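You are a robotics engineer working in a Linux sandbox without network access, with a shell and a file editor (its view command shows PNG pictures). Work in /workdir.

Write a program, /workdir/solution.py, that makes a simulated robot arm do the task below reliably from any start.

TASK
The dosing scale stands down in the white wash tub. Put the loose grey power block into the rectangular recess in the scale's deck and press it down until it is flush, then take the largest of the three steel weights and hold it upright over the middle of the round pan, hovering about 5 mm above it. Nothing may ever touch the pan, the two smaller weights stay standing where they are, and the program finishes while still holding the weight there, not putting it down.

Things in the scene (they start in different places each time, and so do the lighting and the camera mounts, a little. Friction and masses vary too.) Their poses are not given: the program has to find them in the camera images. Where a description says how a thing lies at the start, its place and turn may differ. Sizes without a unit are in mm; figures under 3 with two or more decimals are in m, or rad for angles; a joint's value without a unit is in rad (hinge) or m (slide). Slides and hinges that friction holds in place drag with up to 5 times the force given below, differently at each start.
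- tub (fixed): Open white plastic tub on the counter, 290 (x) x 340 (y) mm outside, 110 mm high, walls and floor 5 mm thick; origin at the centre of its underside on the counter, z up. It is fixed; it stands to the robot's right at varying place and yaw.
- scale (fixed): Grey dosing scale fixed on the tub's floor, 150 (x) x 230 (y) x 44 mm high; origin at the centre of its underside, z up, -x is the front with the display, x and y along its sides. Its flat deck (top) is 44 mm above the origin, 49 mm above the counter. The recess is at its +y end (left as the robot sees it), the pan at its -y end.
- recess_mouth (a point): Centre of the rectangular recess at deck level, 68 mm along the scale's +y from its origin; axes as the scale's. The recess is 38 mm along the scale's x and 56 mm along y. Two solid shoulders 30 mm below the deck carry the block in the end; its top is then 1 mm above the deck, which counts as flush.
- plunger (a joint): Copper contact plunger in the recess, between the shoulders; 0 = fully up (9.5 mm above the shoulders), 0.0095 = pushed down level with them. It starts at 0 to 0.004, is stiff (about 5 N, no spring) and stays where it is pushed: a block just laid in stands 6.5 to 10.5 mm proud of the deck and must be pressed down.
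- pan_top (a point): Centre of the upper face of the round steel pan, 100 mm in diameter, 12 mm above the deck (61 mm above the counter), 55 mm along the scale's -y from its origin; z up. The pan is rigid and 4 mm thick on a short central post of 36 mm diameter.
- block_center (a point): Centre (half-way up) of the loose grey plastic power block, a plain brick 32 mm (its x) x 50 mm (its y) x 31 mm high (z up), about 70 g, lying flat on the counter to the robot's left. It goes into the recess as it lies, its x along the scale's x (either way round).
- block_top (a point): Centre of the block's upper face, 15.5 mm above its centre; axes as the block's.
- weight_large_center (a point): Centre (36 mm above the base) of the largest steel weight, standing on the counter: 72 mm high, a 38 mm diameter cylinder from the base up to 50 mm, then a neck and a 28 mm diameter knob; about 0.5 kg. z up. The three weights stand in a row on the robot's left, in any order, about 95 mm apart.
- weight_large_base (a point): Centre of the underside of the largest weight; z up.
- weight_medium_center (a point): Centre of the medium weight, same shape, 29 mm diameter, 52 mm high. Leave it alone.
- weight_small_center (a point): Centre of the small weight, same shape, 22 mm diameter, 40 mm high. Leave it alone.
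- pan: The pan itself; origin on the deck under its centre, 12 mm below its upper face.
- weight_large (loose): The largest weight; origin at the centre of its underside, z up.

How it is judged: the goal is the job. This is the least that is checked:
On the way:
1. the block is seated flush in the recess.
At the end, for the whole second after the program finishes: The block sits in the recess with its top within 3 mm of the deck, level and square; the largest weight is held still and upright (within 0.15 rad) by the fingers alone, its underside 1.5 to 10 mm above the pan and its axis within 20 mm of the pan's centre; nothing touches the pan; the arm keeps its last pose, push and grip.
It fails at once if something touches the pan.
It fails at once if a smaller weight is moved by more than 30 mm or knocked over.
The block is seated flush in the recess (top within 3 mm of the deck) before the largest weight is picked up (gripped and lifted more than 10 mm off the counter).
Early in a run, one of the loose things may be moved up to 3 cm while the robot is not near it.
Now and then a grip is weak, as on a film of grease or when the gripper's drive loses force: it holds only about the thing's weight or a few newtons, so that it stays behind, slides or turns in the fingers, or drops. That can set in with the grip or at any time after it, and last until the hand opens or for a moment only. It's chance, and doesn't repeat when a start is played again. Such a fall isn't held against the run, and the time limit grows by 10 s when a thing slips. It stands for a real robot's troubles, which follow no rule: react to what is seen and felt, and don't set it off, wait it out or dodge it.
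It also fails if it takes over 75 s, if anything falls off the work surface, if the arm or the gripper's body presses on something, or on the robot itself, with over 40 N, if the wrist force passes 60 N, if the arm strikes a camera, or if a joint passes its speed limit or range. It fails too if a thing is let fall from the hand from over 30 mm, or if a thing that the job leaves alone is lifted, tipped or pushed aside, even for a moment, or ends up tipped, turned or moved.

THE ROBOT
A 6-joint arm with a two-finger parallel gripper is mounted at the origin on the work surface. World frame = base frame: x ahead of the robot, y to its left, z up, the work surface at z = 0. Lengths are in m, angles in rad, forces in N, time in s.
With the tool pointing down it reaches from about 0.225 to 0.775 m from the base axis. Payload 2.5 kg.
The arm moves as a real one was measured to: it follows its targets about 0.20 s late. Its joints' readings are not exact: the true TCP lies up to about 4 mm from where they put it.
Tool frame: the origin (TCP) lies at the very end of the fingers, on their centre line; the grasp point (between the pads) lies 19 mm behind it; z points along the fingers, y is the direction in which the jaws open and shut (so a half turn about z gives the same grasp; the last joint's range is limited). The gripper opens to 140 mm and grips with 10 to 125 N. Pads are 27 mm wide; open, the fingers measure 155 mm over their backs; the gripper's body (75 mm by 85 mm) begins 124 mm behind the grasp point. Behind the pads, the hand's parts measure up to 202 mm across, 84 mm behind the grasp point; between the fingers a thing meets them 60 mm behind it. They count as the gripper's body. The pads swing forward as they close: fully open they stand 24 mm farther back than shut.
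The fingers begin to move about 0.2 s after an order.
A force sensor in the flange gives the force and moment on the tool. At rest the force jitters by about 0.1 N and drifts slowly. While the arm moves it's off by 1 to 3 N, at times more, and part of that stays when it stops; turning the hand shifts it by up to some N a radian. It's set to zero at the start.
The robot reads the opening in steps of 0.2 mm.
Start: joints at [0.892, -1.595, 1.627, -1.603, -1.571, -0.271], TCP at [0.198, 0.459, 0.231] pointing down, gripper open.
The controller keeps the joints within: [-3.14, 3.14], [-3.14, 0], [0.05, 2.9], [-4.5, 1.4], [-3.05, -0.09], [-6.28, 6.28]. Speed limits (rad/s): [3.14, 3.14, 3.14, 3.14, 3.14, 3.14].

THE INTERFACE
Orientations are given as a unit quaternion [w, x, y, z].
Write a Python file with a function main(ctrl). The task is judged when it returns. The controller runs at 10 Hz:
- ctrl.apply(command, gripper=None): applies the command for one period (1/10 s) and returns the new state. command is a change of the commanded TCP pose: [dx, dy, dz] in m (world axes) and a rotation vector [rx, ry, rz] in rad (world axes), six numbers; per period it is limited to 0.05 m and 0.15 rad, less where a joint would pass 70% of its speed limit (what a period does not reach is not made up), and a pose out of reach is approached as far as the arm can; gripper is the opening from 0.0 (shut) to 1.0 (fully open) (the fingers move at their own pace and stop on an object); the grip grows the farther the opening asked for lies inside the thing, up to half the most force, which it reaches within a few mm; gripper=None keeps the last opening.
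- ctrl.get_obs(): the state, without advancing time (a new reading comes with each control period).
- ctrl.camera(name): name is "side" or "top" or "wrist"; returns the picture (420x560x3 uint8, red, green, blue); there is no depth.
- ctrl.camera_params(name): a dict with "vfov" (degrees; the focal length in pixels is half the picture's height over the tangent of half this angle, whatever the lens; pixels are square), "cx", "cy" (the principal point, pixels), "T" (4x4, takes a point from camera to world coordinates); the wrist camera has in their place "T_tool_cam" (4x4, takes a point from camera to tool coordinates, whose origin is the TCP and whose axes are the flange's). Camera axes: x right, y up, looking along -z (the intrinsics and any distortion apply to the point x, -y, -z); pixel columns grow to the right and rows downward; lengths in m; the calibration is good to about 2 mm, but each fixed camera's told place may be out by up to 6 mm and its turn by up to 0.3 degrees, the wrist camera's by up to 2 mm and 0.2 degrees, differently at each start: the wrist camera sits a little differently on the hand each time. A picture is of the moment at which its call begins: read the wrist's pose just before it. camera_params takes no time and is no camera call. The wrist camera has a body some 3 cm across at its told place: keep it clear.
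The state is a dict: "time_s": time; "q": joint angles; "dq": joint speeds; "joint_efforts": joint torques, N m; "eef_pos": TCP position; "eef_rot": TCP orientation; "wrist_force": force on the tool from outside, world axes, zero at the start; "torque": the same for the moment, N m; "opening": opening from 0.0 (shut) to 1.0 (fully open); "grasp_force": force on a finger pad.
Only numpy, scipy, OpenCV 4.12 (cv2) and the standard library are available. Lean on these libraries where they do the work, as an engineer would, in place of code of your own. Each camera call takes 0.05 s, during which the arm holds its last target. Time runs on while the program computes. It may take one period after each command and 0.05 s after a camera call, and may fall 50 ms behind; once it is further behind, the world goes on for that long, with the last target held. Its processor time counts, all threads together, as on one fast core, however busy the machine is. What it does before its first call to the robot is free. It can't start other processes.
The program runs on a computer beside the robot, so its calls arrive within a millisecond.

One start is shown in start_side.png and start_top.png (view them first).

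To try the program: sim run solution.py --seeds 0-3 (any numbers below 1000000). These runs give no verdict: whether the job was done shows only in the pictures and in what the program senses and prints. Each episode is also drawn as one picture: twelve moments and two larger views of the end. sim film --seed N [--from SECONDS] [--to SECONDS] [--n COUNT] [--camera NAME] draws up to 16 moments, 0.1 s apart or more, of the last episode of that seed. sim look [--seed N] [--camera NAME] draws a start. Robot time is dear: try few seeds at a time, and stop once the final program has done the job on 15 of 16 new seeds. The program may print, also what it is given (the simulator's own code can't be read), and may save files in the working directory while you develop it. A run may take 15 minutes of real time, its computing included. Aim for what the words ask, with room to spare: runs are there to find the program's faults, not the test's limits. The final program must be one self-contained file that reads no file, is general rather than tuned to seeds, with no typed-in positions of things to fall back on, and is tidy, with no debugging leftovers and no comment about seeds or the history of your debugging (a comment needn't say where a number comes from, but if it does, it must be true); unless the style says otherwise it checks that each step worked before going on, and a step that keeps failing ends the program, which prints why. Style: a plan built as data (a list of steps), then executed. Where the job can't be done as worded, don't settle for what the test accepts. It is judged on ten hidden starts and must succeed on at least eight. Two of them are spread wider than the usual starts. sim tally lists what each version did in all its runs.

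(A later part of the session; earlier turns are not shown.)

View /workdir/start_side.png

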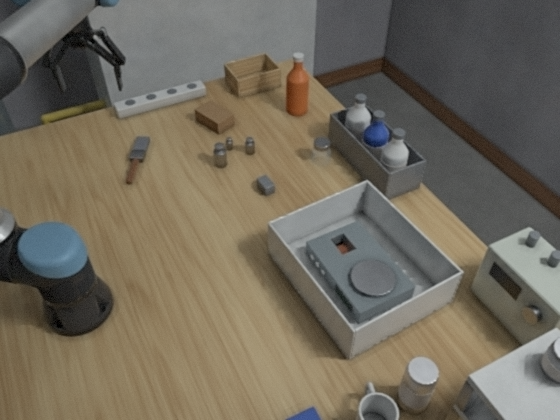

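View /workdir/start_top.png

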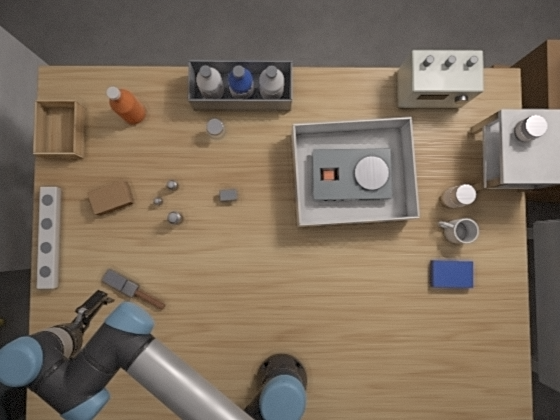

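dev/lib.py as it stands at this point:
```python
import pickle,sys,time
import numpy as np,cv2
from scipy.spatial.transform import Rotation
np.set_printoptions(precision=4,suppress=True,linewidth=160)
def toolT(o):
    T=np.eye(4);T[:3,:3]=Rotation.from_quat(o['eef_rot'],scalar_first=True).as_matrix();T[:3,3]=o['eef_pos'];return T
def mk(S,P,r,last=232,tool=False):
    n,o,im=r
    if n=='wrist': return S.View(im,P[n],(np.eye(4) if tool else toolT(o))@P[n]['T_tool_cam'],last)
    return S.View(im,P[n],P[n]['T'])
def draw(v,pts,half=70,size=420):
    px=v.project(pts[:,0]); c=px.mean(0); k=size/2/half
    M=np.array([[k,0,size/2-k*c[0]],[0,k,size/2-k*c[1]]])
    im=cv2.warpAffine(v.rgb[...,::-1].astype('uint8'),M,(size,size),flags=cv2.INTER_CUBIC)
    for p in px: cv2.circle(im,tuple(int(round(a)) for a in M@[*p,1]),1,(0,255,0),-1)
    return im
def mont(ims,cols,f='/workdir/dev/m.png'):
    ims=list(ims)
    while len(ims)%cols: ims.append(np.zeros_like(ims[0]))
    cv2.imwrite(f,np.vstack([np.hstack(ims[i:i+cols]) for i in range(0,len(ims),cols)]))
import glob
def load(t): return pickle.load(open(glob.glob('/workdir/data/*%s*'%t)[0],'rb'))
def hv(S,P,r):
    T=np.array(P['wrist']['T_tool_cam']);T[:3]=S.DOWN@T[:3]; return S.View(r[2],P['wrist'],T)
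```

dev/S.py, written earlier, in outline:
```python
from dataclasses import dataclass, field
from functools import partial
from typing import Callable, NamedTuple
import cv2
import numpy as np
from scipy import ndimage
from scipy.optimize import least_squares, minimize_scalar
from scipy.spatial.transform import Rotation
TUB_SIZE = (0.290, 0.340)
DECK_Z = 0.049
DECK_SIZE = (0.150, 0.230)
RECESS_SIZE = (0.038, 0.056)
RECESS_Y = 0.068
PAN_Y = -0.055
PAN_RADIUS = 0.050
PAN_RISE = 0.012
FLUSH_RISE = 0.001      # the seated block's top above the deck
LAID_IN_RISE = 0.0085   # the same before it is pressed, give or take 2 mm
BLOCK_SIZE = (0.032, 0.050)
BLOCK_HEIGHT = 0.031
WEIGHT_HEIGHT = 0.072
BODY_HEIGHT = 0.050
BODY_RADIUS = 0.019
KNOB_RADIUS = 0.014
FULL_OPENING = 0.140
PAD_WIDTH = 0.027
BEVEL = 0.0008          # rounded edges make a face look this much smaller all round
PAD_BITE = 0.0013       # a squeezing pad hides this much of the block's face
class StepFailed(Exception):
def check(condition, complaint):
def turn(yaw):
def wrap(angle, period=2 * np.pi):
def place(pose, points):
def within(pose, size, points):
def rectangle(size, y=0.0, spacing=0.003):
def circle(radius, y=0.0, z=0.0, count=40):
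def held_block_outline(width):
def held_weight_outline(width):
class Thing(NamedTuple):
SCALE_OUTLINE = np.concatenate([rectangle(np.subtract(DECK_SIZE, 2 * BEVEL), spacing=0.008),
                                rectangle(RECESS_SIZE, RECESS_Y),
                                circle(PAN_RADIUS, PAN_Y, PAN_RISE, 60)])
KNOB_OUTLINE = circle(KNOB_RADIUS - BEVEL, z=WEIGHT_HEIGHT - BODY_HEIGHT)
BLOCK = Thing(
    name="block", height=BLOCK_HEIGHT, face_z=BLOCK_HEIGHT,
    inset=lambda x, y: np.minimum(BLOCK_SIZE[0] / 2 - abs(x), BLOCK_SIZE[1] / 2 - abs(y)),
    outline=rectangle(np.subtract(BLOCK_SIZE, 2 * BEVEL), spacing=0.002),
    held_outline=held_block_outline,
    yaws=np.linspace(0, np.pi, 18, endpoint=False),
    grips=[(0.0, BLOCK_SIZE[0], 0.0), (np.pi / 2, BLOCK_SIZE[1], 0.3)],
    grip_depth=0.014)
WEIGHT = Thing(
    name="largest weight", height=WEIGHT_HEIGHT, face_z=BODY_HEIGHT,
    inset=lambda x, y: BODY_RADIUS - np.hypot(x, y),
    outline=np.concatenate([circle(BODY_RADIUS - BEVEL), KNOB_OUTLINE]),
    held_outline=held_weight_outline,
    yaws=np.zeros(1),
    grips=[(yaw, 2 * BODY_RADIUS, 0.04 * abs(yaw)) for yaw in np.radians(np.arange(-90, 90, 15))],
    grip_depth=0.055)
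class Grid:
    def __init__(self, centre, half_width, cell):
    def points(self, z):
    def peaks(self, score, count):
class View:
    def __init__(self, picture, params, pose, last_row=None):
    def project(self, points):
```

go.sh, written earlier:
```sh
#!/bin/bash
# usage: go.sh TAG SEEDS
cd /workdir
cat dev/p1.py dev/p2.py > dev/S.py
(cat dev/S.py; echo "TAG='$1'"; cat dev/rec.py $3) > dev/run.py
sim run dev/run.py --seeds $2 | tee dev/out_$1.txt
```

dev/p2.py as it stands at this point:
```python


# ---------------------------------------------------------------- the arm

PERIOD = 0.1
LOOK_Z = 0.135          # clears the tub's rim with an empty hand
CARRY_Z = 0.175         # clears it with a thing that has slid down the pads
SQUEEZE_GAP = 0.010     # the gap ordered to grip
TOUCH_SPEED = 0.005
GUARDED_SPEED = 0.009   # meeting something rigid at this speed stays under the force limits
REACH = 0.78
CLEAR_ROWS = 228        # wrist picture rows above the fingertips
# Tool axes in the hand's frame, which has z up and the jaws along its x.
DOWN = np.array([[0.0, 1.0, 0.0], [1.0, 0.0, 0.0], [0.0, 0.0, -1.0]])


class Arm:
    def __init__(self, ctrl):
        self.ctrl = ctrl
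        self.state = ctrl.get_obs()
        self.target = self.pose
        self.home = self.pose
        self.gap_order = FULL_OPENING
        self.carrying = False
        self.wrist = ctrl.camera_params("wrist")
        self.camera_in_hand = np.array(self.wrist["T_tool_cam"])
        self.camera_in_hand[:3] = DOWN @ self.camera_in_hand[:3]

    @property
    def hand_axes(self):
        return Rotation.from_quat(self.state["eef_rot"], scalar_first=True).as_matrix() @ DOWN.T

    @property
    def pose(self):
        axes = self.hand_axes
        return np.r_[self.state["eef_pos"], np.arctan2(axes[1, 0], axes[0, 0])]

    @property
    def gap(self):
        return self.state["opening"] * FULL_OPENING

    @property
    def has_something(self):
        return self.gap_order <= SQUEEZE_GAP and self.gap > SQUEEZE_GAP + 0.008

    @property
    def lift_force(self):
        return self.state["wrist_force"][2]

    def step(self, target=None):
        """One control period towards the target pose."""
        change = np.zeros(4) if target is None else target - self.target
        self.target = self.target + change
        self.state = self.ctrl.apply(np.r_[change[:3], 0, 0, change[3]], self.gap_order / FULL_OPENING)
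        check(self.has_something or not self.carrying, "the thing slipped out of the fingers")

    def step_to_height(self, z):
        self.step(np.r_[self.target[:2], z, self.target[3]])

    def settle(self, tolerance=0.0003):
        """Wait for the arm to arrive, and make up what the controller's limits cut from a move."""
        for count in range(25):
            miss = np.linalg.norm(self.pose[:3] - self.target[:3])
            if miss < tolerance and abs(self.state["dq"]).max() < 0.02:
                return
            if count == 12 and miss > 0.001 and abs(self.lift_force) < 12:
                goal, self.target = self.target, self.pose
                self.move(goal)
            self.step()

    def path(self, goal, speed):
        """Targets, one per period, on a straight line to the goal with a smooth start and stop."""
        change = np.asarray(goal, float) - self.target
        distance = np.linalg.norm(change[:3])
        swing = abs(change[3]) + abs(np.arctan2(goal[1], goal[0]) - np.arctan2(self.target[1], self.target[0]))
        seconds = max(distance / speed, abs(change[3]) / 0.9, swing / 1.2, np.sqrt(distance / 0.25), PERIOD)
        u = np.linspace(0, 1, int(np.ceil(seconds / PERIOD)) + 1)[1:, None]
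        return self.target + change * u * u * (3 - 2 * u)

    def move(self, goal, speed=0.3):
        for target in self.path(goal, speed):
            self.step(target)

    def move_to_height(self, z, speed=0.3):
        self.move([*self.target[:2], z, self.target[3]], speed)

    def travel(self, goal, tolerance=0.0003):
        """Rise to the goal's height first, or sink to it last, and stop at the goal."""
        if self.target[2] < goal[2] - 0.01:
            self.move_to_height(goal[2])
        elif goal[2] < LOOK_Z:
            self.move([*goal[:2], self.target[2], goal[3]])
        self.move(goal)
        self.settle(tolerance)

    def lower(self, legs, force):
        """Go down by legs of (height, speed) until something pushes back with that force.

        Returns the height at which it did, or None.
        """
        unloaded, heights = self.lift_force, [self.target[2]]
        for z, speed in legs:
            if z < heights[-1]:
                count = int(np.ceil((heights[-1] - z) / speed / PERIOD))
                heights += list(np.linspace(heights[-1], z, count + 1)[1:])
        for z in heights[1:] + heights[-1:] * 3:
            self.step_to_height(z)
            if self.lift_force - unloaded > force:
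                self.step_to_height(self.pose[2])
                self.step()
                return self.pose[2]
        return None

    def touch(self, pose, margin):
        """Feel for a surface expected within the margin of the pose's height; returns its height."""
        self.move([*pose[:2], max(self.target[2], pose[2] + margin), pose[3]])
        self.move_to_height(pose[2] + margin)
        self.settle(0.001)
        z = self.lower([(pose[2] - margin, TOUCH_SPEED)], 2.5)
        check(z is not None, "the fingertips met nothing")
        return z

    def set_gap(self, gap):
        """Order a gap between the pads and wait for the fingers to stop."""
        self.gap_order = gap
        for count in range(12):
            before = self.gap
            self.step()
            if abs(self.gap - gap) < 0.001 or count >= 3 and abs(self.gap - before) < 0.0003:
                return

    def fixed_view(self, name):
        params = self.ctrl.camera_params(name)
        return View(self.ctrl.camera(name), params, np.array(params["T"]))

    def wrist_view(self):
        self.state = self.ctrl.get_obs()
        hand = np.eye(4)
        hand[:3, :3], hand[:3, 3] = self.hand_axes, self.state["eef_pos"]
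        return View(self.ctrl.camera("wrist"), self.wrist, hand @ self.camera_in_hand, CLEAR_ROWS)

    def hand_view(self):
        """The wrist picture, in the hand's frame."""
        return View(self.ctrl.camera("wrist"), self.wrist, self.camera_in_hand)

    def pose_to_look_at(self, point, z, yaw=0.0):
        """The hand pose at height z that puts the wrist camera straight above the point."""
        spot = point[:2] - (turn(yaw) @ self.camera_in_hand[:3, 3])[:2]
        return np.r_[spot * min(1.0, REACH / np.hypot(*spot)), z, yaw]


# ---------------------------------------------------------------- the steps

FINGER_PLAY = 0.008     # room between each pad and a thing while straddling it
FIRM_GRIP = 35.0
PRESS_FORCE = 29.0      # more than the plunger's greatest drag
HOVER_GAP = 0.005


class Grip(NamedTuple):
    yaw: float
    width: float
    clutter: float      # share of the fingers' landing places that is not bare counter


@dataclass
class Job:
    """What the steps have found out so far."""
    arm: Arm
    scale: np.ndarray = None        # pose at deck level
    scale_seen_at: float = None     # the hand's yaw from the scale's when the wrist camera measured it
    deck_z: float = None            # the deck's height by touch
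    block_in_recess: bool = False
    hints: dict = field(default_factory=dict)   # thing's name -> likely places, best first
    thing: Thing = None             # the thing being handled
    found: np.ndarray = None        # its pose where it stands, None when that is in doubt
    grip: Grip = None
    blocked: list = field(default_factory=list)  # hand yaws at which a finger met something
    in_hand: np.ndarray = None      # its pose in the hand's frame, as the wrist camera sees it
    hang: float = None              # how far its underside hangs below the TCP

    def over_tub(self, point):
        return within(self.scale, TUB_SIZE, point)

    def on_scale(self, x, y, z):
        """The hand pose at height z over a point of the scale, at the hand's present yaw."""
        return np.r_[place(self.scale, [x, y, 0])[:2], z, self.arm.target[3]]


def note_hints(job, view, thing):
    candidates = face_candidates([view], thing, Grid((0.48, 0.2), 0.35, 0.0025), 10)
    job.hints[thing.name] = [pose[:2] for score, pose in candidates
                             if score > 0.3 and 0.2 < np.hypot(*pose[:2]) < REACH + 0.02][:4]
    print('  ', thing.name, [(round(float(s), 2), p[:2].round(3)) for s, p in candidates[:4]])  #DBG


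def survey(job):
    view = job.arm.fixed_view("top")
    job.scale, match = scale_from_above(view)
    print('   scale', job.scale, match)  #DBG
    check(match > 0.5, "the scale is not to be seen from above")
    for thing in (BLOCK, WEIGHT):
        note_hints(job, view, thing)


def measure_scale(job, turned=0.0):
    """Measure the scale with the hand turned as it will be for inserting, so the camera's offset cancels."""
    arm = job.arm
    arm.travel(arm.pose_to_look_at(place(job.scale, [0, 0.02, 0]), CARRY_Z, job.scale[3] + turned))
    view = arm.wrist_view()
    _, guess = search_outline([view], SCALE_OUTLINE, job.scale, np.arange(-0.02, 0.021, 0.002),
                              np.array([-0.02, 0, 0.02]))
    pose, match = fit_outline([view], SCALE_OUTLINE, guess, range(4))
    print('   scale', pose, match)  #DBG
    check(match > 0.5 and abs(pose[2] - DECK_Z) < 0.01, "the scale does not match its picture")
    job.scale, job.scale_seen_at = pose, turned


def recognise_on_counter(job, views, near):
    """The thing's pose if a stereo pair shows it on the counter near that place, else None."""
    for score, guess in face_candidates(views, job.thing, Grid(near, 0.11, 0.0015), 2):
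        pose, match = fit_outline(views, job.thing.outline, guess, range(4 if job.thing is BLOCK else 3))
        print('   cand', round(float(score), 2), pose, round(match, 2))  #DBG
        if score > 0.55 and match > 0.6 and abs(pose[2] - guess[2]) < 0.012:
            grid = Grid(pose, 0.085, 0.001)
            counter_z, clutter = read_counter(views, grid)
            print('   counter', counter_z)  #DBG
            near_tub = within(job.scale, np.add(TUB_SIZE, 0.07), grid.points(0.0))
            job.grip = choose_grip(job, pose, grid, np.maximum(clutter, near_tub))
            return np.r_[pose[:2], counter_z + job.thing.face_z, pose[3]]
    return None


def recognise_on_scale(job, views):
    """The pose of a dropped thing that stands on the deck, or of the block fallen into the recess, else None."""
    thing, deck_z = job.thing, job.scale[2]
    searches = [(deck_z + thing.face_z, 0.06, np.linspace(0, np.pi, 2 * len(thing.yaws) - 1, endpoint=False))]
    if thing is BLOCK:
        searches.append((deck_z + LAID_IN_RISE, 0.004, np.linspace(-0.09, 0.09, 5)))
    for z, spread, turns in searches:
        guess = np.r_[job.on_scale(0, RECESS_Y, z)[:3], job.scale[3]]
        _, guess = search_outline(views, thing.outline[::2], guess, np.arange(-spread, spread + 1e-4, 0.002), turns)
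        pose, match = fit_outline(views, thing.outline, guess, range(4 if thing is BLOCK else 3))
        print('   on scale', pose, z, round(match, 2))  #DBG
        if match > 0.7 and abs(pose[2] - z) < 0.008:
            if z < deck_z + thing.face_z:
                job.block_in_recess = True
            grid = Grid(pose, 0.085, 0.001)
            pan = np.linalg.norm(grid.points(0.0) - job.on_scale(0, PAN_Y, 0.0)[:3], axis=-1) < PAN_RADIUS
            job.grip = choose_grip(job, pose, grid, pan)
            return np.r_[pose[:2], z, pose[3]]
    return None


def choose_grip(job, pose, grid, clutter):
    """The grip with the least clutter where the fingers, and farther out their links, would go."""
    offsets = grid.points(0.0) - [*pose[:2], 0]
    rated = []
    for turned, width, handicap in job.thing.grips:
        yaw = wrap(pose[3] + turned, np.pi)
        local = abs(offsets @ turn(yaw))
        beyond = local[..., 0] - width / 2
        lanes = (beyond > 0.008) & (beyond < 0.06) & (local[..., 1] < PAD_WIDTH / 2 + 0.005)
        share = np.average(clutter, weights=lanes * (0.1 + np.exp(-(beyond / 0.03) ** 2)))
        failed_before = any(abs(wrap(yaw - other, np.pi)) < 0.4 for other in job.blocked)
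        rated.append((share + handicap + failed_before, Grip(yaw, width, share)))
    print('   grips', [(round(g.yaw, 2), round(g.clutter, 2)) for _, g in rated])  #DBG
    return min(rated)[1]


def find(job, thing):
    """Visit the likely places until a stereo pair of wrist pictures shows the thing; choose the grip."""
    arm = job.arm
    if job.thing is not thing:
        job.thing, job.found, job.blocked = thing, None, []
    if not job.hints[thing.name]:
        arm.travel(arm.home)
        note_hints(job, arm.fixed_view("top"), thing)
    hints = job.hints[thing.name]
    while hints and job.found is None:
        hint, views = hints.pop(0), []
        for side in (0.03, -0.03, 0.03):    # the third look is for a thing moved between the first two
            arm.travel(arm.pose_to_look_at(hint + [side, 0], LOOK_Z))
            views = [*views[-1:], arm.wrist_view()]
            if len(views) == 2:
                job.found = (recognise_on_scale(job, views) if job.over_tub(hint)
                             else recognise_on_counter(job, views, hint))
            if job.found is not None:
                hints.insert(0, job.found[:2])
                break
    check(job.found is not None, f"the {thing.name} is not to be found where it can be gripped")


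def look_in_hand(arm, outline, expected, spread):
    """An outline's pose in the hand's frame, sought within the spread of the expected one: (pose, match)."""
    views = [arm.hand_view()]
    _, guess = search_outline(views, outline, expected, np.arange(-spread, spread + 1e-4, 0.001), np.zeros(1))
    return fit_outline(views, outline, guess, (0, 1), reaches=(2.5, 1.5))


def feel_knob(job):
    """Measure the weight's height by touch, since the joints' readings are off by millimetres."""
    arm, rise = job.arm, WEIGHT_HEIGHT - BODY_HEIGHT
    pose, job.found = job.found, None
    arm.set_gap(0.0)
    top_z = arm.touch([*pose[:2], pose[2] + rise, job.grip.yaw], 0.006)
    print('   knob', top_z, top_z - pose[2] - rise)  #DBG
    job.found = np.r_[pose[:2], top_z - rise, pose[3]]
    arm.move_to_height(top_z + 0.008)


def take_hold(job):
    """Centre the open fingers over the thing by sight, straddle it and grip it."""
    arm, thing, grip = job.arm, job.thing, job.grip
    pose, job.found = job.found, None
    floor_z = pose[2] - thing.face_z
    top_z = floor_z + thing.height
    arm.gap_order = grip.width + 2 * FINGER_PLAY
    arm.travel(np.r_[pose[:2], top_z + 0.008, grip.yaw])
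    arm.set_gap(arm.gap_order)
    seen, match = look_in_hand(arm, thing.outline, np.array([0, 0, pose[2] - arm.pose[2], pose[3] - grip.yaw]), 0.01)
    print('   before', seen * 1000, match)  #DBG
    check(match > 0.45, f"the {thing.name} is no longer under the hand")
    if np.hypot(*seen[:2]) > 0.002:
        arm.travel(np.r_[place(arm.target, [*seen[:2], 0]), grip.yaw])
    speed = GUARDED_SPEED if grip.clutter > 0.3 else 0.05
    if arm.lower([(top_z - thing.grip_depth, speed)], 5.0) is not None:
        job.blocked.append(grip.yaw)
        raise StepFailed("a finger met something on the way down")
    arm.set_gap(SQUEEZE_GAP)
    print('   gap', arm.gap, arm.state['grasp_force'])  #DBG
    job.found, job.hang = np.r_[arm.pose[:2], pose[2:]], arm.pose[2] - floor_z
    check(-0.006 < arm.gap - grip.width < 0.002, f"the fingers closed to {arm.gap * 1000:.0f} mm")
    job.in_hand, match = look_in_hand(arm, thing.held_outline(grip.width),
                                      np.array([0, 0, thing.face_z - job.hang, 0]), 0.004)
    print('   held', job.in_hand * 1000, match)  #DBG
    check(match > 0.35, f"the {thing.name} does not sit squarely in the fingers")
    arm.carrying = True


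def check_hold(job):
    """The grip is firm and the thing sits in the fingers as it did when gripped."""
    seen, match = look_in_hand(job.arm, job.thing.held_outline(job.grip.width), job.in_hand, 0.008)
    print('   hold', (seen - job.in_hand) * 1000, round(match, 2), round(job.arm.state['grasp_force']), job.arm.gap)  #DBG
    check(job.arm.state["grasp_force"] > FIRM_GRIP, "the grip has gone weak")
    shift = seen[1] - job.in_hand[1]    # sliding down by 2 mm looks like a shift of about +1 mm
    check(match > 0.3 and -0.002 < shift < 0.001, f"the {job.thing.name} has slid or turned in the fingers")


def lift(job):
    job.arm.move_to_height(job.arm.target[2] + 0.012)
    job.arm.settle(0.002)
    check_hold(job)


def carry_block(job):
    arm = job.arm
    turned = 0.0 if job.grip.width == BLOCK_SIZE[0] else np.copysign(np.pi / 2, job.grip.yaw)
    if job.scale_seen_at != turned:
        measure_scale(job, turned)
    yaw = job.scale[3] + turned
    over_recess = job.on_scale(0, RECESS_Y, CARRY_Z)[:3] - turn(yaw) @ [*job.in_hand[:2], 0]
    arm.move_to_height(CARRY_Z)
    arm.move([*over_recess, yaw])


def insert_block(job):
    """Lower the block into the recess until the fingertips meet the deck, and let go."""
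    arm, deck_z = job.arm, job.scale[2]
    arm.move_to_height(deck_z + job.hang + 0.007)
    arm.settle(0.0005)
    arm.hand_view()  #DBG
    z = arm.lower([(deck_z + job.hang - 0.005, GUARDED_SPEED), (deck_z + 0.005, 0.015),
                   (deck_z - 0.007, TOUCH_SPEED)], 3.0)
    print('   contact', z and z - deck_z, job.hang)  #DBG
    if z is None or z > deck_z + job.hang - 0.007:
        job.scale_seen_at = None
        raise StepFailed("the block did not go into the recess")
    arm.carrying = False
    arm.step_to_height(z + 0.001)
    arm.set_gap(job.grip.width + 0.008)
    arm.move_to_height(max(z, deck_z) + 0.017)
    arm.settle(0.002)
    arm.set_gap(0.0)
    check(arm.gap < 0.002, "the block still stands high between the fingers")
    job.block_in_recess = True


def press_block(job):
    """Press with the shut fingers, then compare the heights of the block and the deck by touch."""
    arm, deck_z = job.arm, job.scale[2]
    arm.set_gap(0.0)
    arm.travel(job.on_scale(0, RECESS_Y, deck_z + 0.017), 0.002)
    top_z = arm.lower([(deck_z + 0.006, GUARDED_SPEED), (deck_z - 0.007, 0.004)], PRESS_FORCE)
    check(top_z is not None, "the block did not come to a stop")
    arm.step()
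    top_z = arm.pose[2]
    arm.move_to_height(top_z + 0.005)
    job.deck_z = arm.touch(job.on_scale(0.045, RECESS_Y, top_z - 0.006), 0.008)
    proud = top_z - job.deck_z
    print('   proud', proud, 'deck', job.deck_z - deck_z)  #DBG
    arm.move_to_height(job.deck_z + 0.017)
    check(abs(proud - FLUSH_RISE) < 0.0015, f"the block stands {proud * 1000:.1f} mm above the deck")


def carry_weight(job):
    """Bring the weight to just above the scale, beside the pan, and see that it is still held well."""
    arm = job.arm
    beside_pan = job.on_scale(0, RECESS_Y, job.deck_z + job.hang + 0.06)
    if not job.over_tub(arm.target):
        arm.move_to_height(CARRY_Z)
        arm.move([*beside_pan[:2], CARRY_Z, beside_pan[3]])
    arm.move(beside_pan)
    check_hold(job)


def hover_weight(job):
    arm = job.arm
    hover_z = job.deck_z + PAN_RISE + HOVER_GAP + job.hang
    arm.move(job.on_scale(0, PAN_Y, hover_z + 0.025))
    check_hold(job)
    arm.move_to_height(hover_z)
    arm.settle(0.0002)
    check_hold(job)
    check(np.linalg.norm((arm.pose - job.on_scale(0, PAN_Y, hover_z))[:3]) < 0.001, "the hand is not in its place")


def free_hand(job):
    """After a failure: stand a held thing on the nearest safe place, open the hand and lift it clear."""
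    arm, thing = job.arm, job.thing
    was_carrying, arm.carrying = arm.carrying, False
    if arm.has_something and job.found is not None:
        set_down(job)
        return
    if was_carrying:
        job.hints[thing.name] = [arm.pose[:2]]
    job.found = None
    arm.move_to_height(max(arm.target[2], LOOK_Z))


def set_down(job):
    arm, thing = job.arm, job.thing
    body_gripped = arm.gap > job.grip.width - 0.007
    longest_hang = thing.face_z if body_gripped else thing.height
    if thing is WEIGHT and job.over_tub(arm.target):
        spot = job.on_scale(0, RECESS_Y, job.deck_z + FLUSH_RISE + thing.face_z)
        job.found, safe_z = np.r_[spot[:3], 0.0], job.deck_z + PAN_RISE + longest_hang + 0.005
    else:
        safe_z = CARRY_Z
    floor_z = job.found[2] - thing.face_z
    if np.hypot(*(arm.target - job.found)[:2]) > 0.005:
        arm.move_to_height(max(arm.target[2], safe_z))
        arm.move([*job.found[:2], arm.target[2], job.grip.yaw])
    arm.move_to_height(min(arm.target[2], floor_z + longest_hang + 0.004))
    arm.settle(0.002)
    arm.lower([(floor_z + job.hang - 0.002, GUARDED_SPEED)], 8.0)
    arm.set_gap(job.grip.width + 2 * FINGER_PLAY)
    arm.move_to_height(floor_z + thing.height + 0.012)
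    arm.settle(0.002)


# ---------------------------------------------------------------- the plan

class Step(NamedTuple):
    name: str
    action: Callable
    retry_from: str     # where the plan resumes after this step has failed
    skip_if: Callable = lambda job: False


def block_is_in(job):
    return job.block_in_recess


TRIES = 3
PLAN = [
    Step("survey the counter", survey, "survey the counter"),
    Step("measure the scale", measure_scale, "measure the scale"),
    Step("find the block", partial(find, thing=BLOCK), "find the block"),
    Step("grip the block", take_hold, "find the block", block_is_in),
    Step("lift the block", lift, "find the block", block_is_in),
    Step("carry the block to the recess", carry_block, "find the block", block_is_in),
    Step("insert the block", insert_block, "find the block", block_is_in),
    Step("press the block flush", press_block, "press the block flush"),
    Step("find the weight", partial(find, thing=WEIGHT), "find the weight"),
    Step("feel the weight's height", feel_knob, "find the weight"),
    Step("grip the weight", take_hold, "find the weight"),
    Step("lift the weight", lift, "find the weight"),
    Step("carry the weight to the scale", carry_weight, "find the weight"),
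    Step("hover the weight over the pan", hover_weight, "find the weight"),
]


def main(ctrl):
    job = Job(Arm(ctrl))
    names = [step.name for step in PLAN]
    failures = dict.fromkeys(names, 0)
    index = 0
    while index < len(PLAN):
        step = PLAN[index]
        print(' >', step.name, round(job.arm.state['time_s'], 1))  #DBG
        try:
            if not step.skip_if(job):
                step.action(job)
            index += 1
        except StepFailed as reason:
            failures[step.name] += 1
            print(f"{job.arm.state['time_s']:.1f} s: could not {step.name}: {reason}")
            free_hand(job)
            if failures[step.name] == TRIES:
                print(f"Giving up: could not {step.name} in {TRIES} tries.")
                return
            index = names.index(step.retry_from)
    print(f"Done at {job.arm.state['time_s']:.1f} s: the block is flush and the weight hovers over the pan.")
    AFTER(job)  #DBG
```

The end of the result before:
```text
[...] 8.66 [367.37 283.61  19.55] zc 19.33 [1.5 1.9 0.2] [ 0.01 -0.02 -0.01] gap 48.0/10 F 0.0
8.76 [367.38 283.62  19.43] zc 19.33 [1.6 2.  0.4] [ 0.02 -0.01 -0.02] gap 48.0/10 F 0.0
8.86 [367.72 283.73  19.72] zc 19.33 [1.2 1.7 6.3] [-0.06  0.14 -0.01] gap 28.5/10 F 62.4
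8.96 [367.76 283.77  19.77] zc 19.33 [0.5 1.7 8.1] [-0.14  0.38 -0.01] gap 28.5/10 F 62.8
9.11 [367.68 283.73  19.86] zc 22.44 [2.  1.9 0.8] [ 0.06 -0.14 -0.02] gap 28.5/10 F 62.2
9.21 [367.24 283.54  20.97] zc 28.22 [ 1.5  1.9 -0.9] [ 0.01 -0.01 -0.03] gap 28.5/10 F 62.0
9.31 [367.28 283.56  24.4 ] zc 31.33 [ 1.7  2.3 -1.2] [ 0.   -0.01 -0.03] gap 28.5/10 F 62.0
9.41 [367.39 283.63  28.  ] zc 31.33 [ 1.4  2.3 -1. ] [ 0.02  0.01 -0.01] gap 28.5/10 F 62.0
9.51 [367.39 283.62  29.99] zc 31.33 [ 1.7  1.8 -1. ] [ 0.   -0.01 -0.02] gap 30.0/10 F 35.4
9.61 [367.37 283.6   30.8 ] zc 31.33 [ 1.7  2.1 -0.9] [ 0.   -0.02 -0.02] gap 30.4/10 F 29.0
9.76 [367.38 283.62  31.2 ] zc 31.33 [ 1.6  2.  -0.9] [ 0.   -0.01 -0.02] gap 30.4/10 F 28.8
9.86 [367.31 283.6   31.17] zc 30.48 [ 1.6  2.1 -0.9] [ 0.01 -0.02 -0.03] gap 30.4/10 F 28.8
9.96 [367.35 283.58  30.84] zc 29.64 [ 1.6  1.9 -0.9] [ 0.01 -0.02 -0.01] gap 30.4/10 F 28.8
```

```bash
cd /workdir/dev; cat > t5.py <<'E'
from lib import *
import S
for f in sorted(glob.glob('../data/run_[abc]*')):
    P,rec,log=pickle.load(open(f,'rb')); print(f)
    for r in rec:
        if r[0]!='wrist' or r[1]['grasp_force']<10 : continue
        g=r[1]['opening']*140
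        if 33<g<38: o,z=S.held_weight_outline(.038),.0325
        else: o,z=S.held_block_outline(.032 if g<33 else .05),.0135
        v=[hv(S,P,r)];t=time.process_time()
        R=sorted([S.fit_outline(v,o,[0,y,z,0],(0,1),(3.5,2.5,1.5)) for y in np.arange(-.009,.0091,.003)],key=lambda a:-a[1])
        p,q=R[0]; alt=[(a[0][1],a[1]) for a in R if abs(a[0][1]-p[1])>.001][0]
        print('  %s(%.1f %.1f|%.2f; %.1f|%.2f)'%('W' if z>.02 else 'B',p[0]*1e3,p[1]*1e3,q,alt[0]*1e3,alt[1]),end='')
    print(time.process_time()-t)
E
python3 t5.py
```

```text
../data/run_a_3ca099.pkl
Traceback (most recent call last):
  File "/workdir/dev/t5.py", line 14, in <module>
    print(time.process_time()-t)
                              ^
NameError: name 't' is not defined
```

```bash
cd /workdir/dev; sed -i 's/^import S$/import S;t=0/' t5.py; python3 t5.py
```

```text
../data/run_a_3ca099.pkl
0.933575156
../data/run_a_7c882f.pkl
0.936152463
../data/run_a_e42cea.pkl
  B(0.7 -2.1|0.75; 7.0|0.72)  B(0.7 -0.8|0.84; -2.1|0.72)  B(0.5 -0.9|0.75; 6.4|0.62)  B(0.5 -1.0|0.75; 7.5|0.70)  W(0.8 -1.5|0.78; 10.2|0.67)  W(-0.6 6.7|0.67; 2.4|0.54)0.036748623000000036
../data/run_b_199bef.pkl
  B(0.2 -0.2|0.86; 6.9|0.73)  B(0.3 -0.2|0.84; 6.9|0.70)  B(0.2 0.9|0.81; 8.0|0.78)  W(0.9 -1.4|0.81; 10.1|0.68)  W(0.7 -1.6|0.78; 10.4|0.67)  W(0.9 -1.5|0.73; 4.6|0.51)  W(0.9 -1.6|0.83; -5.1|0.49)  W(0.9 -1.6|0.75; 2.3|0.56)  W(0.8 -1.5|0.65; 5.7|0.51)0.03507532399999991
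../data/run_b_461d36.pkl
  B(-1.0 -0.4|0.83; 4.2|0.70)  B(-1.5 -0.6|0.83; 4.4|0.77)  B(-0.7 0.2|0.78; 4.7|0.66)  B(-1.1 0.2|0.84; 7.1|0.58)  B(-1.4 0.3|0.77; 7.9|0.66)  W(-1.3 0.5|0.78; 10.1|0.59)  W(-1.3 0.5|0.78; -0.8|0.54)  W(-1.5 0.3|0.79; 10.1|0.46)  W(-1.4 0.4|0.76; -1.5|0.59)  W(-1.3 0.2|0.70; 10.1|0.57)  W(-1.3 0.3|0.70; -1.1|0.49)0.034062352000000296
../data/run_c_1c0b46.pkl
  B(0.4 -0.2|0.83; 10.1|0.72)  B(0.4 -0.1|0.81; 7.0|0.67)  B(0.4 0.4|0.73; 8.5|0.58)  W(-0.0 2.0|0.76; 5.4|0.60)  W(-0.1 1.9|0.76; 5.6|0.48)  W(-0.1 2.5|0.79; 5.6|0.52)  W(-0.0 2.3|0.75; 5.5|0.54)  W(-0.2 2.3|0.81; 6.0|0.51)0.03216703199999982
../data/run_c_2235a1.pkl
  B(0.5 1.1|0.89; 6.3|0.61)  B(0.5 1.1|0.89; 8.6|0.58)  B(0.6 -0.8|0.69; 0.9|0.61)  B(0.3 1.3|0.77; -0.5|0.70)  W(0.5 -0.1|0.92; 9.5|0.57)  W(0.5 0.0|0.86; -8.7|0.48)  W(0.6 0.2|0.70; -8.9|0.52)  W(0.6 -0.1|0.83; 3.7|0.48)  W(0.7 0.0|0.78; 10.3|0.52)0.03434654399999992
../data/run_c_73444d.pkl
  B(0.5 0.4|0.88; 7.6|0.75)  B(0.6 0.4|0.89; 7.3|0.75)  B(0.4 0.6|0.83; -1.5|0.69)  W(0.4 0.1|0.81; 9.4|0.54)  W(0.3 0.2|0.78; -8.7|0.51)  W(0.3 -0.0|0.84; 3.5|0.57)  W(0.3 0.1|0.78; 3.5|0.51)  W(0.5 0.3|0.76; 3.5|0.54)0.03275829200000002
../data/run_c_b6cd23.pkl
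  B(-0.2 1.0|0.88; 8.7|0.64)  B(-0.3 0.9|0.91; 8.6|0.66)  B(-0.4 0.5|0.81; 8.3|0.67)  B(-0.3 1.4|0.80; -0.5|0.66)  W(0.1 1.1|0.70; 9.8|0.52)  W(0.1 1.1|0.75; -9.6|0.46)  W(0.3 0.9|0.83; -9.2|0.44)  W(0.3 1.0|0.76; 9.3|0.49)  W(0.1 1.0|0.71; 9.0|0.57)0.029123836000000125
../data/run_c_bcb79b.pkl
  B(0.2 1.2|0.84; 7.7|0.72)  B(0.4 1.1|0.81; 6.3|0.70)  B(0.2 1.3|0.83; -0.8|0.67)  W(0.0 -0.5|0.78; -9.3|0.56)  W(-0.2 -0.0|0.79; 10.3|0.52)  W(-0.1 -9.2|0.65; -0.2|0.65)  W(-0.2 -0.1|0.62; 9.0|0.54)  W(-0.0 -0.2|0.68; 9.1|0.59)0.032846396000000055
../data/run_c_e6b483.pkl
  B(-0.7 0.8|0.84; 7.5|0.73)  B(-0.7 0.7|0.81; 7.5|0.73)  B(-0.7 0.8|0.86; 8.6|0.69)  W(-0.5 0.8|0.73; -8.7|0.56)  W(0.1 -5.3|0.56; -3.2|0.51)  W(-0.4 0.1|0.70; 10.6|0.54)  W(-0.4 0.0|0.73; -9.6|0.59)  W(-0.6 -0.4|0.84; 3.4|0.51)  W(-0.5 -0.6|0.89; 1.2|0.56)  W(-0.3 -0.6|0.81; 1.2|0.48)0.03248054600000039
```

```bash
cd /workdir/dev; python3 - <<'E'
def rep(s,a,b):
    assert s.count(a)==1,(s.count(a),a); return s.replace(a,b)
s=open('p2.py').read()
a=s.index("def look_in_hand"); b=s.index("def feel_knob")
s=s[:a]+'''def look_in_hand(arm, outline, expected, sideways=(0.0,)):
    """An outline's pose in the hand's frame: (pose, match). Of several fits, good and near ones win."""
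    views = [arm.hand_view()]
    fits = [fit_outline(views, outline, np.add(expected, [x, y, 0, 0]), (0, 1), reaches=(3.5, 2.5, 1.5))
            for x in sideways for y in np.linspace(-0.009, 0.009, 7)]
    return max(fits, key=lambda fit: fit[1] - 12 * np.linalg.norm(fit[0] - expected))


'''+s[b:]
s=rep(s,"np.array([0, 0, pose[2] - arm.pose[2], pose[3] - grip.yaw]), 0.01)","[0, 0, pose[2] - arm.pose[2], pose[3] - grip.yaw],\n                               sideways=(-0.005, 0.0, 0.005))")
s=rep(s,"\n                                      np.array([0, 0, thing.face_z - job.hang, 0]), 0.004)"," [0, 0, thing.face_z - job.hang, 0])")
s=rep(s,"job.in_hand, 0.008)","job.in_hand)")
s=rep(s,"check(match > 0.45, f\"the {thing.name} is no","check(match > 0.55, f\"the {thing.name} is no")
s=rep(s,"check(match > 0.35, f","check(match > 0.5 and abs(job.in_hand[1]) < 0.005, f")
s=rep(s,"match > 0.3 and -0.002","match > 0.5 and -0.002")
open('p2.py','w').write(s)
E
./go.sh d 8-15 | grep -v -e '^     >' -e grips -e drawn -e 'gap 0' -e counter -e printed
```

```text
seed 8: ran (52.83 s, 0.38 s of it while the program computed)
  peaks (forces smoothed over 0.04 s; joint_speed as a share of its limit): {'wrist_N': 35.15, 'joint_speed': 0.45}
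    REC run_d_42626d
       scale [ 0.5115 -0.0987  0.049   0.0857] 0.9326923076923077
       block [(0.76, array([0.472, 0.198])), (0.55, array([0.668, 0.213])), (0.54, array([0.36 , 0.462])), (0.53, array([0.332, 0.418]))]
       largest weight [(0.73, array([0.805, 0.485])), (0.7, array([0.392, 0.353])), (0.55, array([0.472, 0.202])), (0.52, array([0.365, 0.465]))]
       scale [ 0.5138 -0.0969  0.0517  0.0898] 0.8
       cand 0.91 [0.4897 0.2042 0.0354 2.9328] 0.89
       before [  -1.0091    0.7937   -8.0241 3141.5927] 0.9393939393939394
       held [-0.6656  1.1655 13.5668  0.    ] 0.90625
       hold [-0.0645  0.0145  0.      0.    ] 0.88 63 0.028457000000000007
       contact -0.0004406650450877528 0.017433165753171102
       proud 0.0007434577475315118 deck -0.0002980698605149698
       cand 0.87 [0.3914 0.3555 0.0531 0.    ] 0.91
       knob 0.0738233303801405 -0.0009688425877043133
       before [  -1.6518   -0.8636  -29.8776 1308.9969] 0.8875
       held [-0.7612 -0.5654 32.5881  0.    ] 0.7936507936507936
       hold [-0.6741  3.6312  0.      0.    ] 0.6 25 0.036218
    35.3 s: could not lift the weight: the grip has gone weak
       knob 0.0738338421594571 1.0511779316602077e-05
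       before [  -0.4308   -1.6113  -29.9081 1308.9969] 0.8375
       held [-0.6081 -1.3379 32.5906  0.    ] 0.7301587301587301
       hold [ 0.0135 -0.0714  0.      0.    ] 0.73 61 0.035223000000000004
       hold [0.4038 0.1859 0.     0.    ] 0.81 62 0.035223000000000004
       hold [0.4927 0.0417 0.     0.    ] 0.84 62 0.035223000000000004
       hold [0.3107 0.1184 0.     0.    ] 0.76 62 0.035223000000000004
    Done at 51.5 s: the block is flush and the weight hovers over the pan.
seed 9: ran (44.4 s, 0.4 s of it while the program computed)
  peaks (forces smoothed over 0.04 s; joint_speed as a share of its limit): {'wrist_N': 34.55, 'joint_speed': 0.57}
    REC run_d_8784f2
       scale [ 0.5257 -0.1553  0.049   0.2044] 0.8028846153846154
       block [(0.68, array([0.607, 0.275])), (0.55, array([0.722, 0.195])), (0.51, array([0.318, 0.44 ])), (0.43, array([0.365, 0.283]))]
       largest weight [(0.57, array([0.368, 0.283])), (0.56, array([0.6  , 0.268])), (0.44, array([0.325, 0.432])), (0.38, array([0.72 , 0.188]))]
       scale [ 0.5231 -0.1578  0.0527  0.2155] 0.7300613496932515
       cand 0.83 [0.588  0.2928 0.0354 2.3562] 0.97
       before [  -0.2039   -0.1766   -8.0989 3141.5927] 0.9696969696969697
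       held [ 0.7663  0.2736 13.525   0.    ] 0.796875
       hold [0.2446 0.0257 0.     0.    ] 0.75 64 0.028457000000000007
       contact -0.0014238287674871591 0.017474981139911302
       proud 0.0007488595264090805 deck -0.0013191425001931878
       cand 0.78 [0.3646 0.2808 0.0529 0.    ] 0.96
       knob 0.0735528007061296 -0.0001798083683898291
       before [    1.0193     1.2411   -29.9689 -1047.1976] 0.8875
       held [ 0.6955  1.4081 32.59    0.    ] 0.7619047619047619
       hold [ 0.0176 -0.0114  0.      0.    ] 0.78 62 0.035223000000000004
       hold [-0.0862 -0.1726  0.      0.    ] 0.75 62 0.035223000000000004
       hold [-0.0763 -0.2693  0.      0.    ] 0.81 62 0.035223000000000004
       hold [ 0.1093 -0.1581  0.      0.    ] 0.73 62 0.035223000000000004
    Done at 43.0 s: the block is flush and the weight hovers over the pan.
seed 10: ran (43.23 s, 0.33 s of it while the program computed)
  peaks (forces smoothed over 0.04 s; joint_speed as a share of its limit): {'wrist_N': 32.48, 'joint_speed': 0.44}
    REC run_d_eae923
       scale [ 0.5306 -0.1522  0.049  -0.0543] 0.8846153846153846
       block [(0.62, array([0.562, 0.208])), (0.54, array([0.298, 0.412])), (0.53, array([0.712, 0.222])), (0.5, array([0.312, 0.47 ]))]
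       largest weight [(0.66, array([0.578, 0.365])), (0.56, array([0.83, 0.54])), (0.52, array([0.562, 0.202])), (0.46, array([0.302, 0.408]))]
       scale [ 0.5314 -0.1549  0.0497 -0.0497] 0.8588957055214724
       cand 0.9 [0.5632 0.2074 0.0363 0.1595] 0.81
       before [ 0.2598  0.3325 -8.0886  0.    ] 0.9545454545454546
       held [-0.5006  0.2697 13.5     0.    ] 0.8125
       hold [-0.3576  0.0178  0.      0.    ] 0.81 63 0.028457000000000007
       contact 0.0017180946885335044 0.0175000036463702
       proud 0.0007476381878767022 deck 0.0018766575092529977
       cand 0.84 [0.564  0.3739 0.0528 0.    ] 0.9
       knob 0.07478413975377414 0.0005595279247629509
       before [  -2.5707    0.6176  -29.9918 1308.9969] 0.875
       held [-1.0224  0.2213 32.4982  0.    ] 0.8571428571428571
       hold [ 0.0821 -0.1709  0.      0.    ] 0.9 62 0.035223000000000004
       hold [-0.0585 -0.2684  0.      0.    ] 0.76 62 0.035223000000000004
       hold [-0.0285 -0.2175  0.      0.    ] 0.68 62 0.035223000000000004
       hold [ 0.0802 -0.2193  0.      0.    ] 0.68 62 0.035223000000000004
    Done at 41.9 s: the block is flush and the weight hovers over the pan.
seed 11: ran (45.33 s, 0.33 s of it while the program computed)
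  peaks (forces smoothed over 0.04 s; joint_speed as a share of its limit): {'wrist_N': 34.08, 'joint_speed': 0.48}
    REC run_d_a1225e
       scale [ 0.3986 -0.2276  0.049  -0.272 ] 0.9519230769230769
       block [(0.69, array([0.612, 0.25 ])), (0.58, array([0.32, 0.46])), (0.57, array([0.29, 0.42])), (0.55, array([0.705, 0.18 ]))]
       largest weight [(0.63, array([0.488, 0.398])), (0.62, array([0.83 , 0.478])), (0.55, array([0.61 , 0.245])), (0.52, array([0.325, 0.46 ]))]
       scale [ 0.4086 -0.2299  0.0507 -0.272 ] 0.8181818181818182
       cand 0.88 [0.629  0.23   0.033  0.1224] 0.95
       before [ 0.346   0.8722 -8.0321 -0.    ] 0.9393939393939394
       held [ 1.0677  1.111  13.5344  0.    ] 0.828125
       hold [-0.4316  0.2332  0.      0.    ] 0.78 64 0.028457000000000007
       contact 0.00023149051563400164 0.017465629655208245
       proud 0.0007389261067910699 deck 0.00042087303099472284
       cand 0.84 [0.4978 0.398  0.0524 0.    ] 0.91
       knob 0.07444870459072427 0.0005279883621772327
       before [    2.8502    -0.2665   -29.8829 -1308.9969] 0.8625
       held [ 0.6349  0.6331 32.6321  0.    ] 0.7777777777777778
       hold [-0.0243 -0.0455  0.      0.    ] 0.81 62 0.035024
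       hold [-0.02   -0.3256  0.      0.    ] 0.83 62 0.035024
       hold [-0.2188 -0.6302  0.      0.    ] 0.83 62 0.035024
       hold [-0.3471  0.1649  0.      0.    ] 0.73 62 0.035024
    Done at 44.0 s: the block is flush and the weight hovers over the pan.
seed 12: ran (63.58 s, 0.47 s of it while the program computed)
  peaks (forces smoothed over 0.04 s; joint_speed as a share of its limit): {'wrist_N': 35.2, 'joint_speed': 0.35}
    REC run_d_c3362f
       scale [ 0.5859 -0.0834  0.049  -0.2239] 0.9759615384615384
       block [(0.79, array([0.66 , 0.248])), (0.52, array([0.712, 0.17 ])), (0.51, array([0.505, 0.285])), (0.5, array([0.315, 0.462]))]
       largest weight [(0.74, array([0.502, 0.288])), (0.56, array([0.652, 0.238])), (0.49, array([0.345, 0.508])), (0.48, array([0.315, 0.45 ]))]
       scale [ 0.5871 -0.087   0.0565 -0.2181] 0.8136645962732919
       cand 0.89 [0.6798 0.2542 0.0386 2.7208] 0.95
       before [   0.2403    0.4226   -8.0357 3141.5927] 0.9242424242424242
       held [-0.1279  0.5121 13.5084  0.    ] 0.796875
       hold [0.7749 1.5122 0.     0.    ] 0.78 67 0.027860000000000003
    12.3 s: could not lift the block: the block has slid or turned in the fingers
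       before [   0.1886    0.166    -8.0786 3141.5927] 0.9393939393939394
       held [-0.097   0.0544 13.5296  0.    ] 0.75
       hold [-0.2279 -0.0435  0.      0.    ] 0.73 65 0.028258000000000002
       contact -0.004782182616315536 0.017470359518764914
       proud 0.0006850450624516086 deck -0.00462209163126992
       cand 0.89 [0.5029 0.2858 0.0555 0.    ] 0.94
       knob 0.07414396736589722 -0.0014880663275829015
       before [ -0.0738  -0.2524 -29.9256 261.7994] 0.9
       held [ 0.1894 -0.3168 32.5907  0.    ] 0.7619047619047619
       hold [ 1.4335 -3.0681  0.      0.    ] 0.51 15 0.036815
    46.3 s: could not lift the weight: the grip has gone weak
       knob 0.07415132641240438 7.359046507157685e-06
       before [ -0.4648  -1.184  -29.944  261.7994] 0.85
       held [ 0.1957 -1.2777 32.5826  0.    ] 0.7777777777777778
       hold [0.0696 0.1002 0.     0.    ] 0.75 62 0.035024
       hold [-0.2645  0.3718  0.      0.    ] 0.84 62 0.035024
       hold [-0.2174 -0.1528  0.      0.    ] 0.81 62 0.035024
       hold [-0.1498 -0.2164  0.      0.    ] 0.7 62 0.035024
    Done at 62.2 s: the block is flush and the weight hovers over the pan.
seed 13: ran (44.7 s, 0.4 s of it while the program computed)
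  peaks (forces smoothed over 0.04 s; joint_speed as a share of its limit): {'wrist_N': 38.27, 'joint_speed': 0.43}
    REC run_d_96341a
       scale [ 0.5273 -0.0782  0.049  -0.207 ] 0.8557692307692307
       block [(0.67, array([0.492, 0.23 ])), (0.58, array([0.675, 0.173])), (0.48, array([0.32 , 0.428])), (0.47, array([0.478, 0.37 ]))]
       largest weight [(0.62, array([0.475, 0.37 ])), (0.51, array([0.49 , 0.222])), (0.43, array([0.325, 0.42 ])), (0.4, array([0.67 , 0.178]))]
       scale [ 0.5259 -0.0817  0.0556 -0.2087] 0.8695652173913043
       cand 0.87 [0.4911 0.2275 0.0396 2.8581] 0.92
       before [   0.2718   -0.4551   -8.0737 3141.5927] 0.9393939393939394
       held [ 1.1085 -0.5895 13.5144  0.    ] 0.90625
       hold [ 0.0411 -0.0818  0.      0.    ] 0.95 63 0.028457000000000007
       contact -0.004193820815196203 0.01748555113775677
       proud 0.0007578668496199398 deck -0.004042668556861542
       cand 0.85 [0.4841 0.346  0.0526 0.    ] 0.91
       knob 0.07425202621758849 -0.000701914298112144
       before [   0.799    -1.7439  -29.9601 1308.9969] 0.8125
       held [ 1.1065 -1.6008 32.5827  0.    ] 0.6507936507936508
       hold [-0.0316 -0.0344  0.      0.    ] 0.67 62 0.035223000000000004
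       hold [ 0.2318 -0.1904  0.      0.    ] 0.76 62 0.035223000000000004
       hold [ 0.2298 -0.1124  0.      0.    ] 0.83 62 0.035223000000000004
       hold [ 0.277  -0.1257  0.      0.    ] 0.78 62 0.035223000000000004
    Done at 43.4 s: the block is flush and the weight hovers over the pan.
seed 14: ran (43.54 s, 0.44 s of it while the program computed)
  peaks (forces smoothed over 0.04 s; joint_speed as a share of its limit): {'wrist_N': 35.17, 'joint_speed': 0.37}
    REC run_d_95c0b0
       scale [ 0.5661 -0.133   0.049  -0.1724] 0.9567307692307693
       block [(0.77, array([0.485, 0.22 ])), (0.56, array([0.652, 0.26 ])), (0.52, array([0.27, 0.47])), (0.5, array([0.562, 0.422]))]
       largest weight [(0.71, array([0.83 , 0.478])), (0.68, array([0.56 , 0.412])), (0.55, array([0.482, 0.225])), (0.48, array([0.267, 0.465]))]
       scale [ 0.5709 -0.1393  0.0533 -0.179 ] 0.9192546583850931
       cand 0.85 [0.4905 0.2163 0.0355 0.4358] 0.87
       before [ 1.0077  0.1842 -8.0279 -0.    ] 0.9090909090909091
       held [ 0.6646  0.4061 13.5804  0.    ] 0.796875
       hold [-0.0145  0.2196  0.      0.    ] 0.78 62 0.028457000000000007
       contact -0.0016469542450461422 0.01741964162576731
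       proud 0.0006776924738721782 deck -0.0014543640049469245
       cand 0.79 [0.5474 0.4125 0.055  0.    ] 0.89
       knob 0.07482092053492996 -0.00015073099307578303
       before [   0.4265    0.3251  -29.9379 -261.7994] 0.8625
       held [ 0.3784  0.4228 32.5983  0.    ] 0.8412698412698413
       hold [0.1137 0.1275 0.     0.    ] 0.79 62 0.035024
       hold [-0.0024  0.0351  0.      0.    ] 0.84 62 0.035024
       hold [-0.1682  0.0047  0.      0.    ] 0.78 62 0.035024
       hold [-0.1647  0.013   0.      0.    ] 0.76 62 0.035024
    Done at 42.2 s: the block is flush and the weight hovers over the pan.
seed 15: ran (44.8 s, 0.4 s of it while the program computed)
  peaks (forces smoothed over 0.04 s; joint_speed as a share of its limit): {'wrist_N': 37.22, 'joint_speed': 0.4}
    REC run_d_4c048f
       scale [ 0.5032 -0.1747  0.049  -0.2146] 0.9567307692307693
       block [(0.67, array([0.54, 0.11])), (0.63, array([0.828, 0.512])), (0.58, array([0.715, 0.225])), (0.53, array([0.318, 0.473]))]
       largest weight [(0.65, array([0.395, 0.39 ])), (0.65, array([0.81 , 0.508])), (0.52, array([0.538, 0.112])), (0.49, array([0.3 , 0.41]))]
       scale [ 0.5045 -0.1792  0.0523 -0.2211] 0.8198757763975155
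       cand 0.91 [0.529  0.0835 0.0359 0.1393] 0.92
       before [-0.1907  0.3109 -8.0815  0.    ] 0.9393939393939394
       held [-1.884   0.0106 13.5342  0.    ] 0.90625
       hold [-0.0232 -0.1921  0.      0.    ] 0.94 63 0.028258000000000002
       contact -0.0009458014900850242 0.017465776427231794
       proud 0.0007376282320527422 deck -0.0008529000966359945
       cand 0.84 [0.3948 0.3886 0.0546 0.    ] 0.9
       knob 0.07406195786438476 -0.0016575493671541833
       before [   -0.5833    -2.0676   -29.9654 -1308.9969] 0.85
       held [-1.5181  0.0526 32.4231  0.    ] 0.873015873015873
       hold [ 0.0304 -0.0231  0.      0.    ] 0.94 62 0.035024
       hold [-0.0093 -0.1388  0.      0.    ] 0.92 62 0.035024
       hold [-0.2931  0.086   0.      0.    ] 0.76 62 0.035024
       hold [-0.0722  0.2197  0.      0.    ] 0.84 62 0.035024
    Done at 43.5 s: the block is flush and the weight hovers over the pan.
8 run
```

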